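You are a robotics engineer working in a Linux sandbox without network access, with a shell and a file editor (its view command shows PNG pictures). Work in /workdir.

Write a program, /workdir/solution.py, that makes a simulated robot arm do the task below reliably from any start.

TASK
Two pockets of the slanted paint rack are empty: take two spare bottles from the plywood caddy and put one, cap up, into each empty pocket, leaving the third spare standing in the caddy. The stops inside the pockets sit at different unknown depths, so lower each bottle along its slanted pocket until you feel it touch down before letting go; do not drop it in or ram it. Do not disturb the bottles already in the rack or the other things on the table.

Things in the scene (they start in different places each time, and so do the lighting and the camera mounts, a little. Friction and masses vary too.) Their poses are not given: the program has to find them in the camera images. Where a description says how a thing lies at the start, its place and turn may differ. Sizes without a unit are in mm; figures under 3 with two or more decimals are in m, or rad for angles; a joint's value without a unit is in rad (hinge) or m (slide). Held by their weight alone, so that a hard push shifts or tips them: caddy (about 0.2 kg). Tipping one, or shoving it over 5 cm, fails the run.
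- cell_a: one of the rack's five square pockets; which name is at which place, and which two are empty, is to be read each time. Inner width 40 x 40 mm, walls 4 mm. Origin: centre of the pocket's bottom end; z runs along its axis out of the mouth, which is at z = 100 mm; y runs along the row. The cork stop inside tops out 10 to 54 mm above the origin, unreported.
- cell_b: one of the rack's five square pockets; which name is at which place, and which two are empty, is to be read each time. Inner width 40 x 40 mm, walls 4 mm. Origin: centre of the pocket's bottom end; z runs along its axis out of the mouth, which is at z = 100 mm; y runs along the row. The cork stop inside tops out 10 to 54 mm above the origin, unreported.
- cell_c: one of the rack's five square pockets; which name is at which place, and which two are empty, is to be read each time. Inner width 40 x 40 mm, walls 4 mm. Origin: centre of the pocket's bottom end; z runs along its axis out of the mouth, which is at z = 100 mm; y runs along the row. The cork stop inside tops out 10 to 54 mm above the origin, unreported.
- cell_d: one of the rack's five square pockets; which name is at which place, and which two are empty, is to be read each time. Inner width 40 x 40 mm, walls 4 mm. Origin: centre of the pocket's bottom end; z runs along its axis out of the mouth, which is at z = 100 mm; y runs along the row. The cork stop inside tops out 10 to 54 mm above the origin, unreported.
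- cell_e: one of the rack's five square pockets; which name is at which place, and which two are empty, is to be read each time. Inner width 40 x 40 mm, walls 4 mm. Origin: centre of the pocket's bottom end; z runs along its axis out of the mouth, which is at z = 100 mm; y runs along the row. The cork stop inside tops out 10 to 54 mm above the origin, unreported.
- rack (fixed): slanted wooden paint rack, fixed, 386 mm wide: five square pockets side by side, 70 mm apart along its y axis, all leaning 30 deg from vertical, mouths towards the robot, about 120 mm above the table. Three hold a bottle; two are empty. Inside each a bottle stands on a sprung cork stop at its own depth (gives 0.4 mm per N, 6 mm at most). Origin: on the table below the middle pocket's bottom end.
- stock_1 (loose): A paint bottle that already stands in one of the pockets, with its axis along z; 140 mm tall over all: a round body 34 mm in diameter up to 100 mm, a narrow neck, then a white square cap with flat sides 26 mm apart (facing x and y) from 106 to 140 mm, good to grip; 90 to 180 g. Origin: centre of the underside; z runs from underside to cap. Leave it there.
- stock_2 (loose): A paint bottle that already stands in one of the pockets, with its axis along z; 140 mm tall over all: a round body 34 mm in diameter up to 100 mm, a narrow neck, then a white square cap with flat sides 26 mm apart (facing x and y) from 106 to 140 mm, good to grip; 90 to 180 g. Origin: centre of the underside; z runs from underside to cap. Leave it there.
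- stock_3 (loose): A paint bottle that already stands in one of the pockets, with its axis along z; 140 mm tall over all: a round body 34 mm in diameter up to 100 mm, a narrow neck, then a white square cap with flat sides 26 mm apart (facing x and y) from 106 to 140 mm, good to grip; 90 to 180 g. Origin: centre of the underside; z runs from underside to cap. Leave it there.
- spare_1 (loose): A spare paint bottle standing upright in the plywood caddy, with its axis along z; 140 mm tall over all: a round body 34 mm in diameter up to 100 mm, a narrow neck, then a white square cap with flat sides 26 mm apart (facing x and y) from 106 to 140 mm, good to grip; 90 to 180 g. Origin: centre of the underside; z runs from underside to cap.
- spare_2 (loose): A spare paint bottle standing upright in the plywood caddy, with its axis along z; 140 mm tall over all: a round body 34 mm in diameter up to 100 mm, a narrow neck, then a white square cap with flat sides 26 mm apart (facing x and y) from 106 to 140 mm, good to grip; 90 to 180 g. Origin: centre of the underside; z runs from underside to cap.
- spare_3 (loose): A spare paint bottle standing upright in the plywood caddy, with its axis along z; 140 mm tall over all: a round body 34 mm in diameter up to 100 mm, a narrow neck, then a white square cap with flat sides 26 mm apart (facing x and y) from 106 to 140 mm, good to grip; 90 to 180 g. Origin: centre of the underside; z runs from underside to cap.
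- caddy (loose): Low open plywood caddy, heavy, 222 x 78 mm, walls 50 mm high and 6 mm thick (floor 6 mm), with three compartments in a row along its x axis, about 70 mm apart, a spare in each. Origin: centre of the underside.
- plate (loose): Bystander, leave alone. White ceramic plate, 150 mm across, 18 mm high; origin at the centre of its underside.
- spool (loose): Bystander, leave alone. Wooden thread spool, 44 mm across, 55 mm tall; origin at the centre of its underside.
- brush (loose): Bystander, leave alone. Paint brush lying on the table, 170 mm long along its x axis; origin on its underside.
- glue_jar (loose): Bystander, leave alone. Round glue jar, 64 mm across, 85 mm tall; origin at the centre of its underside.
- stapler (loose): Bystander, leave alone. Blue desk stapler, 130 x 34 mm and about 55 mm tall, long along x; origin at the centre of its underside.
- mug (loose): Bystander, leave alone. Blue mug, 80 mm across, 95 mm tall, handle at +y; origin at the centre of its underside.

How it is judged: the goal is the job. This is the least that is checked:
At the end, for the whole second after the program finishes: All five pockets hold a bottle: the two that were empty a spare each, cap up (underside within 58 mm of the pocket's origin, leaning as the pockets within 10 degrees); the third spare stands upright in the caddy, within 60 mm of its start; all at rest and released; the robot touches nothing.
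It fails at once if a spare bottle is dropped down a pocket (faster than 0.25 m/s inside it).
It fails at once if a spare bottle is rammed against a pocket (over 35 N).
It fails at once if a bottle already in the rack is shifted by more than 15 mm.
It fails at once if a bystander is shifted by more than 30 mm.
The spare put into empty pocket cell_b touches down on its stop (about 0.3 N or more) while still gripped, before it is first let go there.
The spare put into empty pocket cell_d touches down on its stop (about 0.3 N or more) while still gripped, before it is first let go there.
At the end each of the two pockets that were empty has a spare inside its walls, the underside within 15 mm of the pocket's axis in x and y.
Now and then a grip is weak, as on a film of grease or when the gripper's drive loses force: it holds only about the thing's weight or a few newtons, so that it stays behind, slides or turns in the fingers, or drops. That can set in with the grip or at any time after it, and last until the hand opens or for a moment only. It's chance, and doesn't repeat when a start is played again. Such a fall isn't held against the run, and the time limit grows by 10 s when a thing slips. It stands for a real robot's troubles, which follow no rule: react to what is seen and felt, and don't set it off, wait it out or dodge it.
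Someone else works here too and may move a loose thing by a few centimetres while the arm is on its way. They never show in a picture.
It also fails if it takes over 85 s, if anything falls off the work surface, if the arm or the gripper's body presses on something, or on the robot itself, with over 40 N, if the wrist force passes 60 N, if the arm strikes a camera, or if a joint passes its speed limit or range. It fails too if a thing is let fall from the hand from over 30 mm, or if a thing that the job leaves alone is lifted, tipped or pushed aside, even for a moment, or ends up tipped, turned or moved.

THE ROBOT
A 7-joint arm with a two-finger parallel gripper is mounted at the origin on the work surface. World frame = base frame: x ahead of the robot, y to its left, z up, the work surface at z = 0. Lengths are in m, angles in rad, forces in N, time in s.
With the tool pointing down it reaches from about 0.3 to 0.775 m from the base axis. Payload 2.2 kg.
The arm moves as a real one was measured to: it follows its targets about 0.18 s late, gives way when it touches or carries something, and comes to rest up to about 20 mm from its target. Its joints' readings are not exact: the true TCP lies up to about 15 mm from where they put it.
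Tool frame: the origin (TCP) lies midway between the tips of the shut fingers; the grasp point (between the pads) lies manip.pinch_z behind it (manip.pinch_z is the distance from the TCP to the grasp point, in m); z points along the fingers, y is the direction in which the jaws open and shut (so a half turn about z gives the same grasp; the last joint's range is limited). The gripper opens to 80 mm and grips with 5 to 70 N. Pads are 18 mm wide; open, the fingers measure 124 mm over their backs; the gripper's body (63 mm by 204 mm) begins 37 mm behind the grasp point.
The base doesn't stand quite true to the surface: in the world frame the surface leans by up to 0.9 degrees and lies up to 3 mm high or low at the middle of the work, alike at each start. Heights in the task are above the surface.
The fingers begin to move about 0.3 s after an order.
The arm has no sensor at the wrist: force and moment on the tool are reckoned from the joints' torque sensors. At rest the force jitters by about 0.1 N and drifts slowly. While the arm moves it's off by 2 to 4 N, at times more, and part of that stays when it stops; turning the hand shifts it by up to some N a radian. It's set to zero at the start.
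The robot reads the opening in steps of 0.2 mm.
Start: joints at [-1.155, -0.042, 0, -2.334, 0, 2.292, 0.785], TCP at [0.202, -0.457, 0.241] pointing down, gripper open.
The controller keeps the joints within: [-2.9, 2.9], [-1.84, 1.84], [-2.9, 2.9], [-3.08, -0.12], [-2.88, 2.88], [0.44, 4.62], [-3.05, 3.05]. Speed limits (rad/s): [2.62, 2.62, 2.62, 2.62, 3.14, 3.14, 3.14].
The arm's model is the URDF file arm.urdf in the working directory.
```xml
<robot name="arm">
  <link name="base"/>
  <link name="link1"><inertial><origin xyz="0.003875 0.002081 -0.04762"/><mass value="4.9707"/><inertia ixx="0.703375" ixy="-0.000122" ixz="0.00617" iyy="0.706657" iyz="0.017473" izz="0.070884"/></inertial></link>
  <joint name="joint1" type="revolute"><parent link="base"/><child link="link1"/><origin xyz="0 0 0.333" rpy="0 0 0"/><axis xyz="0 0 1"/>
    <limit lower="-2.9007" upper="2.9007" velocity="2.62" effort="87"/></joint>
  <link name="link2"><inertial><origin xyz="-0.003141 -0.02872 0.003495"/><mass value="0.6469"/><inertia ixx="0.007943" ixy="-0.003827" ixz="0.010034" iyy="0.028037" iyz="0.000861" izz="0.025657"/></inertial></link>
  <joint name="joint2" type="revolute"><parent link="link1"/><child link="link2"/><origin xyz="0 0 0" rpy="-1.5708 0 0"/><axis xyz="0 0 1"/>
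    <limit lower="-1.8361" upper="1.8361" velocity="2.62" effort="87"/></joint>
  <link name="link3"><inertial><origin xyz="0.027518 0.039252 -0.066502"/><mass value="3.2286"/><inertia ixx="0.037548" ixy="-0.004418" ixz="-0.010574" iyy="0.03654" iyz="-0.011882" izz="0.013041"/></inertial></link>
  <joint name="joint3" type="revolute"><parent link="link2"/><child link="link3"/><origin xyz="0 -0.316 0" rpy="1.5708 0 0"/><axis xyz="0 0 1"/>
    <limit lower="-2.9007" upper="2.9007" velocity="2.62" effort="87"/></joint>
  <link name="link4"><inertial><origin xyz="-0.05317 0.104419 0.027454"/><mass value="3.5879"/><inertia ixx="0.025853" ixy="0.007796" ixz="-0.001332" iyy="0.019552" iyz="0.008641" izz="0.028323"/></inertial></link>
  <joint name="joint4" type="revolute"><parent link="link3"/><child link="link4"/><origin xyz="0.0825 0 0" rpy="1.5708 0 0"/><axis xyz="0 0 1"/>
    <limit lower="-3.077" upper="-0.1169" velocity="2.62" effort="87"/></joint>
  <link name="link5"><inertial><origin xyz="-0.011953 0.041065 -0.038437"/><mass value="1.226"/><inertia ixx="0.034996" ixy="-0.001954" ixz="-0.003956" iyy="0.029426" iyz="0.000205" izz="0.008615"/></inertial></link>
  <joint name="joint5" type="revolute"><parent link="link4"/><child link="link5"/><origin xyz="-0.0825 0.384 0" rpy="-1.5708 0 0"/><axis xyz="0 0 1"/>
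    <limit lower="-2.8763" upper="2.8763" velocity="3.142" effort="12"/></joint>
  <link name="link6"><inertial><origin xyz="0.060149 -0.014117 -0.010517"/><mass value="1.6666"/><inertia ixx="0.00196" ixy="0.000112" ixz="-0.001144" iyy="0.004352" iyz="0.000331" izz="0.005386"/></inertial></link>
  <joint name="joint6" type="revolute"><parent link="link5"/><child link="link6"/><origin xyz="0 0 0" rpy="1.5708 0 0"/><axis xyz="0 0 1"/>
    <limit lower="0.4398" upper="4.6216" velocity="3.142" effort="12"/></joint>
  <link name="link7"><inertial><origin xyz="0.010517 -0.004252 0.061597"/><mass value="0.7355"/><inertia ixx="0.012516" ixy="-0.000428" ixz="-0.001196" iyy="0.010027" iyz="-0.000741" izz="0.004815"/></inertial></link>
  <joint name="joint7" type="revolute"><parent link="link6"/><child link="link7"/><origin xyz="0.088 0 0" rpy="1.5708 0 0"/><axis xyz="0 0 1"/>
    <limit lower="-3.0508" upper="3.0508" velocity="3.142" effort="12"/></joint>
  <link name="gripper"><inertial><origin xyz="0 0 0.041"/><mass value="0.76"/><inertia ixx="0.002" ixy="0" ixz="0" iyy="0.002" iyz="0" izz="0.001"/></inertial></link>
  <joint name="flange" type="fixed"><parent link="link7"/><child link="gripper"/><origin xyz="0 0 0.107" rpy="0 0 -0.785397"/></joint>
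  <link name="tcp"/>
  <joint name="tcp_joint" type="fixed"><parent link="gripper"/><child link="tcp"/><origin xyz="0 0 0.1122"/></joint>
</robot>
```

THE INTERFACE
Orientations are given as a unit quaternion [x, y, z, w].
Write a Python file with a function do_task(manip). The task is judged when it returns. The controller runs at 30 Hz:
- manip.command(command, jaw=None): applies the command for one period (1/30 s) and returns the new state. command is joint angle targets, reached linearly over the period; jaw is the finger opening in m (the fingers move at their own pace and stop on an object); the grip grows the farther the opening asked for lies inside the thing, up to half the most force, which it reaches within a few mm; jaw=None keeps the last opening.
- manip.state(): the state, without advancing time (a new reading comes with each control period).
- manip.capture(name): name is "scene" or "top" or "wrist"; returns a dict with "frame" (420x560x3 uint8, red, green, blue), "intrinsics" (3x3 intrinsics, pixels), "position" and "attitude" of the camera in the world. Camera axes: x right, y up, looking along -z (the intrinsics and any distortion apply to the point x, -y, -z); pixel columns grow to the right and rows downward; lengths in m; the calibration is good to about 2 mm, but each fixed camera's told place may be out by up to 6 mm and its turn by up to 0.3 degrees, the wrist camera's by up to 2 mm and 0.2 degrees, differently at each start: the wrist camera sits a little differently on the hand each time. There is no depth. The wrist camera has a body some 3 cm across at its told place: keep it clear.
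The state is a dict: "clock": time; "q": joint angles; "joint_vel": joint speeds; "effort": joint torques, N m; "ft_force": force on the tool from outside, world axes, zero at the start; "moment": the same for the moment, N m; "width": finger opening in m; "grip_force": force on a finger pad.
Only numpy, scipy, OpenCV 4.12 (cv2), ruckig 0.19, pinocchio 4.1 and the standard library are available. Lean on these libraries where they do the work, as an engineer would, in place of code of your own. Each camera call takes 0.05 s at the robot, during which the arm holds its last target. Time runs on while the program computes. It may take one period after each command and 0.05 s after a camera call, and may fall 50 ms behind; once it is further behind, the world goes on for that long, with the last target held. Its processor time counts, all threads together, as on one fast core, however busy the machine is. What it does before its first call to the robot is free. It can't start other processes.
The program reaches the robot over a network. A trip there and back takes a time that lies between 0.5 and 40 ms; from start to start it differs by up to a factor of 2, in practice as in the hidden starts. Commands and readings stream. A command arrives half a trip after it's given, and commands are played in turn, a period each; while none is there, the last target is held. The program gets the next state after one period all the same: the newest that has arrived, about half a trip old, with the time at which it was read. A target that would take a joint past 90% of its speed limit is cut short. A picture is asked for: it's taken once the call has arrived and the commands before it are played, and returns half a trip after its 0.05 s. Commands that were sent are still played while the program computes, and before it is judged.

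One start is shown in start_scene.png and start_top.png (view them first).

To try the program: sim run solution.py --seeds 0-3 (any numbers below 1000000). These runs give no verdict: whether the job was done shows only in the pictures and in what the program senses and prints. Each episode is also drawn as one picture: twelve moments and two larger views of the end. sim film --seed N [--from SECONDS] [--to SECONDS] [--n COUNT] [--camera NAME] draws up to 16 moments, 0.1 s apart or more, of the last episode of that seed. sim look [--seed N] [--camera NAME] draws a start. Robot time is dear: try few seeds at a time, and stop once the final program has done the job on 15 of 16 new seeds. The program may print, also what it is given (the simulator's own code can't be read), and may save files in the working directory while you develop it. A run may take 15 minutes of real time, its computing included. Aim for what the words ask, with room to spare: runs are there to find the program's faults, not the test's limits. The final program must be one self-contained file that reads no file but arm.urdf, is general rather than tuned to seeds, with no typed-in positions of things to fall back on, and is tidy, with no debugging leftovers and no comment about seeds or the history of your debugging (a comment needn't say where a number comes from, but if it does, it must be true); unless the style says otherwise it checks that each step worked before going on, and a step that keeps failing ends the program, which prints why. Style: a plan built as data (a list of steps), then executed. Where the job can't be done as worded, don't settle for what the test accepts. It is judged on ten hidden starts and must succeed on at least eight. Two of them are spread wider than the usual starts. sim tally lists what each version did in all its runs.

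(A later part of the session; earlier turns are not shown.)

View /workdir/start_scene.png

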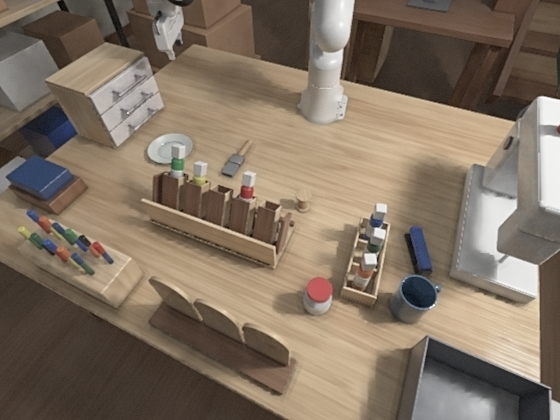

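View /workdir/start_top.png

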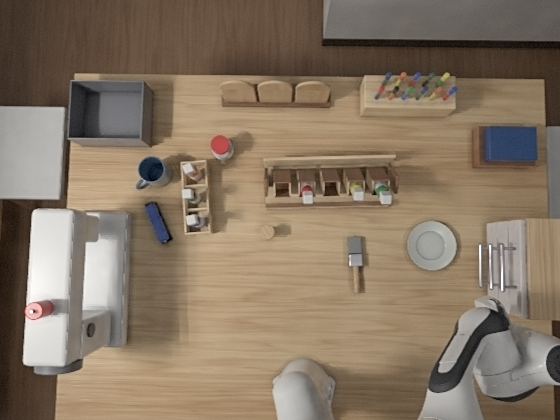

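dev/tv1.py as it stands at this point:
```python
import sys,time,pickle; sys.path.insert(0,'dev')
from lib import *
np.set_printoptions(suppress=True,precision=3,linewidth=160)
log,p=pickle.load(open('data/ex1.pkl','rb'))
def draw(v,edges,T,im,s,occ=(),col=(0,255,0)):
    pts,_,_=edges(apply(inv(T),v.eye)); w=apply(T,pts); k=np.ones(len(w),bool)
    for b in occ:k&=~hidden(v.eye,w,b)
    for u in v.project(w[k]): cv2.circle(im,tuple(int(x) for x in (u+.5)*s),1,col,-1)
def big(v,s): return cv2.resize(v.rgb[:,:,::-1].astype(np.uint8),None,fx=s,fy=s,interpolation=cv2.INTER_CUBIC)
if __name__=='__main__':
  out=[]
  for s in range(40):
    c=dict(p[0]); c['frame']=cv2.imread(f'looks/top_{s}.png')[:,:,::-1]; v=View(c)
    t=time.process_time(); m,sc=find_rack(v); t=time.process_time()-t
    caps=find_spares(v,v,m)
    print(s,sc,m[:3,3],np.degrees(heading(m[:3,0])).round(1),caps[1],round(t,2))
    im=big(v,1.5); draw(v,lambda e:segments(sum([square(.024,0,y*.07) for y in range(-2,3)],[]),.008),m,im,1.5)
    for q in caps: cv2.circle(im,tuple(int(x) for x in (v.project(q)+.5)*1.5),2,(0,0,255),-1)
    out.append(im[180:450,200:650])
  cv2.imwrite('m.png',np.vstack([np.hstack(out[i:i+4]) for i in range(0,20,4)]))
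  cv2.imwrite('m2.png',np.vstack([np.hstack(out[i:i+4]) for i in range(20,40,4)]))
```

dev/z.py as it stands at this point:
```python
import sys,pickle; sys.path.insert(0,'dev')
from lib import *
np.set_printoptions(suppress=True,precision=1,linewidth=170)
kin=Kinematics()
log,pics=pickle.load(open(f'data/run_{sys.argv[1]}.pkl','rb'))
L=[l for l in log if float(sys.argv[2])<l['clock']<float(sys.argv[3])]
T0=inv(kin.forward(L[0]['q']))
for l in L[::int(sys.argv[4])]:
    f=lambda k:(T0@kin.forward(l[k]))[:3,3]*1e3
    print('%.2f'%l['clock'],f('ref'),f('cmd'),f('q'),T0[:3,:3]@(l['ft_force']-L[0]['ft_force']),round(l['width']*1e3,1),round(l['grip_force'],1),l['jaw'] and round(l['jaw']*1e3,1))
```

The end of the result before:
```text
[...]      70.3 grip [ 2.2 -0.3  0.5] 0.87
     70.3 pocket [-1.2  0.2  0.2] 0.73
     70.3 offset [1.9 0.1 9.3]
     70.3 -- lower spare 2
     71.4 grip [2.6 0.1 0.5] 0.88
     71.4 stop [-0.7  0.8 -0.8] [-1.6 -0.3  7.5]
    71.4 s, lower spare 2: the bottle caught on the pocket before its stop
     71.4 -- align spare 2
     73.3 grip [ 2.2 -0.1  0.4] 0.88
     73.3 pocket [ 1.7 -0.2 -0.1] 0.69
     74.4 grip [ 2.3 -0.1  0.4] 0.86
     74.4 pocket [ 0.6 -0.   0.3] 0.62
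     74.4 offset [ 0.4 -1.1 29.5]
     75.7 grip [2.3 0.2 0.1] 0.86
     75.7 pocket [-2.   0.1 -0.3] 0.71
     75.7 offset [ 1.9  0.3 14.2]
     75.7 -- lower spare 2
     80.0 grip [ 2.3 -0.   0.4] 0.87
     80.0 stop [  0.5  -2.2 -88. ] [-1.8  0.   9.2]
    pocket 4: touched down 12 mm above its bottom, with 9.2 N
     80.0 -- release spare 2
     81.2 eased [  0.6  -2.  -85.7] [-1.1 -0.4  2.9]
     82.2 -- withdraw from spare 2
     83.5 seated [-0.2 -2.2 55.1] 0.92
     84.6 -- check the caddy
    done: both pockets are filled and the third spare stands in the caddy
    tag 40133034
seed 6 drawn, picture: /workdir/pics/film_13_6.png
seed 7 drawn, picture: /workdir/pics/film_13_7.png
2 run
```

```bash
cd /workdir; cat > dev/bl.py <<'E'
import sys; sys.path.insert(0,'dev')
from tv1 import *
kin=Kinematics()
for tag in sys.argv[1:]:
    log,pics=pickle.load(open(f'data/run_{tag}.pkl','rb')); F=pickle.load(open(f'data/fit_{tag}.pkl','rb'))
    prev=None; print(tag)
    for name,eye,a,T,s in F:
        if name!='locate_pocket': continue
        c=min(pics,key=lambda c:np.linalg.norm(c['position']-eye)); q=c['state']['q']
        if prev is not None and a[-1]<.02:
            print('%.1f'%c['state']['clock'],'dq mrad',((q-prev[0])*1e3).round(0),'shift',((inv(prev[1])@T)[:3,3]*1e3).round(1),np.degrees(pin.log3((inv(prev[1])@T)[:3,:3])).round(2))
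        else:
            J=kin.jacobian(q,kin.tcp); J=J[:3]+np.cross(J[3:].T,T[:3,3]-kin.forward(q)[:3,3]).T; print('J mm/mrad\n',(T[:3,:3].T@J).round(2))
        prev=(q,T)
E
python3 dev/bl.py 40133034 44170029; python3 dev/z.py 40133034 70.2 71.5 2
cat > dev/ov.py <<'E'
import sys; sys.path.insert(0,'dev')
from tv1 import *
tag=sys.argv[1]; log,pics=pickle.load(open(f'data/run_{tag}.pkl','rb')); F=pickle.load(open(f'data/fit_{tag}.pkl','rb')); out=[]
for t in map(float,sys.argv[2:]):
    c=min(pics,key=lambda c:abs(c['state']['clock']-t)); v=View(c); im=big(v,2.4)
    for name,eye,a,T,s in F:
        if np.linalg.norm(eye-v.eye)>1e-9: continue
        if name=='locate_pocket': draw(v,rack_edges(a[0],a[1]),T,im,2.4,a[3],(0,255,255))
        elif name=='locate_held': draw(v,bottle_edges,a[0]@T,im,2.4)
        else: draw(v,cap_edges,T,im,2.4)
    out.append(im[:900,350:1050])
cv2.imwrite('m.png',np.hstack(out))
E
python3 dev/ov.py 44170029 2.8 30.5 32.3; cp m.png m2.png; python3 dev/ov.py 40133034 69.4 70.3 71.4
```

View /workdir/m.png

View /workdir/m2.png

```text
40133034
J mm/mrad
 [[ 0.21 -0.15  0.49  0.29 -0.11  0.42 -0.01]
 [ 0.56 -0.18  0.06 -0.56  0.34  0.14  0.04]
 [-0.12 -0.03  0.37  0.14  0.    0.05  0.  ]]
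45.2 dq mrad [  44.   -4. -216.  -14. -165.  119.   22.] shift [-3.5  1.6 -1.4] [-0.09  0.02  0.59]
46.5 dq mrad [ 30.   0. -44.   8. -40.  22.  14.] shift [-1.4  0.5 -0.1] [-0.08  0.01 -0.34]
J mm/mrad
 [[ 0.02 -0.13  0.42  0.51 -0.27  0.3  -0.01]
 [ 0.56 -0.2   0.15 -0.37  0.25  0.33  0.03]
 [-0.01 -0.1   0.34  0.1   0.02  0.06  0.  ]]
68.2 dq mrad [  41.   52. -229.  -45. -240.  140.  117.] shift [-4.8  0.9 -0. ] [-0.05  0.03 -0.  ]
69.5 dq mrad [ 31.  11. -51.   9. -49.  20.  31.] shift [-1.8  0.1 -0.2] [-0.09 -0.   -0.47]
70.4 dq mrad [  8.   0. -11.  -1. -15.  -0.  18.] shift [-1.2  0.2  0.2] [-0.07  0.02  0.61]
73.4 dq mrad [-50.  -1.  68. -31.  57. -21. -34.] shift [ 1.7 -0.2 -0.1] [-0.08  0.02 -0.03]
74.5 dq mrad [ 2. -0.  0.  8.  0. -0. -0.] shift [ 0.6 -0.   0.3] [-0.04 -0.02 -0.09]
75.8 dq mrad [ 41.  -0. -53.  20. -41.  11.  24.] shift [-2.   0.1 -0.3] [-0.06 -0.    0.09]
44170029
J mm/mrad
 [[ 0.2  -0.15  0.49  0.3  -0.11  0.42 -0.01]
 [ 0.56 -0.18  0.06 -0.56  0.34  0.14  0.03]
 [-0.12 -0.04  0.38  0.14  0.01  0.05  0.  ]]
49.5 dq mrad [  17.   17. -202.  -52. -238.  153.  113.] shift [-4.1  2.1  0.2] [-0.12  0.06 -0.03]
50.9 dq mrad [ 27.  -0. -42.   5. -43.  21.  25.] shift [-0.9  0.4 -0.2] [-0.11  0.07  0.19]
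J mm/mrad
 [[ 0.01 -0.13  0.41  0.51 -0.27  0.3  -0.  ]
 [ 0.56 -0.2   0.15 -0.37  0.25  0.33  0.03]
 [-0.01 -0.11  0.34  0.11  0.02  0.07  0.  ]]
73.6 dq mrad [  47.   50. -229.  -45. -245.  147.  133.] shift [-3.6  0.9 -0.3] [ 0.04 -0.04 -0.58]
74.8 dq mrad [ 31.   9. -52.   9. -50.  24.  35.] shift [ 0.1 -0.  -0.8] [-0.01 -0.01 -0.95]
70.22 [-0.7  0.6 -1.6] [-5.5  5.1 -8.5] [0. 0. 0.] [0. 0. 0.] 25.9 35.0 0.0
70.29 [-0.7  0.6 -1.6] [-5.5  4.9 -8.3] [-0.1  0.5 -0.6] [0.3 0.  0.4] 25.9 35.0 0.0
70.53 [-0.7  0.6 -1.6] [-5.5  4.7 -7.8] [-0.5  0.9 -1.2] [0.4 0.2 0.9] 25.9 35.0 0.0
70.60 [-0.6  0.6 -1.4] [-4.7  6.3 -4.1] [-0.5  0.8 -1.2] [0.2 0.5 0.8] 25.9 35.0 0.0
70.67 [-0.5  0.5 -0.8] [-4.9  9.2  0.6] [-0.5  0.8 -1.2] [0.4 0.5 1. ] 25.9 35.0 0.0
70.73 [-0.3  0.2  0.4] [-4.7  9.4  3.8] [-0.5  0.8 -1.2] [0.5 0.6 0.8] 25.9 35.0 0.0
70.80 [ 0.  -0.1  2. ] [-4.5  8.8  6.4] [-0.5  0.5 -0.8] [0.2 0.5 0. ] 25.9 35.0 0.0
70.87 [ 0.4 -0.6  3.7] [-4.3  9.   8.5] [-0.1 -0.5  0.5] [ 0.6  0.5 -0.6] 25.9 35.0 0.0
70.93 [ 0.7 -0.8  5.5] [-4.  10.  10.5] [ 0.5 -1.7  2.8] [-0.3  0.5 -0.8] 25.9 35.0 0.0
71.00 [ 0.8 -0.9  7.4] [-4.3 11.1 12.3] [ 1.2 -2.7  5.4] [ 0.2  0.5 -0.5] 25.9 35.0 0.0
71.07 [ 0.8 -0.8  9.3] [-4.2 11.9 13.8] [ 1.6 -3.   7.9] [0.5 0.7 0. ] 25.9 35.0 0.0
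71.13 [ 0.8 -0.8 11.1] [-4.  12.2 15.3] [ 1.7 -2.1  9.2] [-0.8 -2.1 -9.5] 25.9 35.1 0.0
71.20 [ 0.8 -0.8 12.1] [-4.3  5.6  5.8] [ 1.6 -1.2  9.2] [-0.3 -2.  -7.5] 25.9 35.0 0.0
71.27 [ 0.8 -0.8 12.1] [-3.1  6.3  9.3] [ 1.6 -0.9  9.3] [ -0.1  -2.7 -11.4] 25.9 35.1 0.0
71.33 [ 0.8 -0.8 12.1] [-3.1  6.3  9.3] [ 1.5 -0.7  9.2] [ 0.3 -1.5 -5.6] 25.9 35.0 0.0
71.40 [ 0.8 -0.8 12.1] [-3.1  6.3  9.3] [ 1.5 -0.7  9.1] [-0.  -0.9 -4.8] 25.9 35.0 0.0
```

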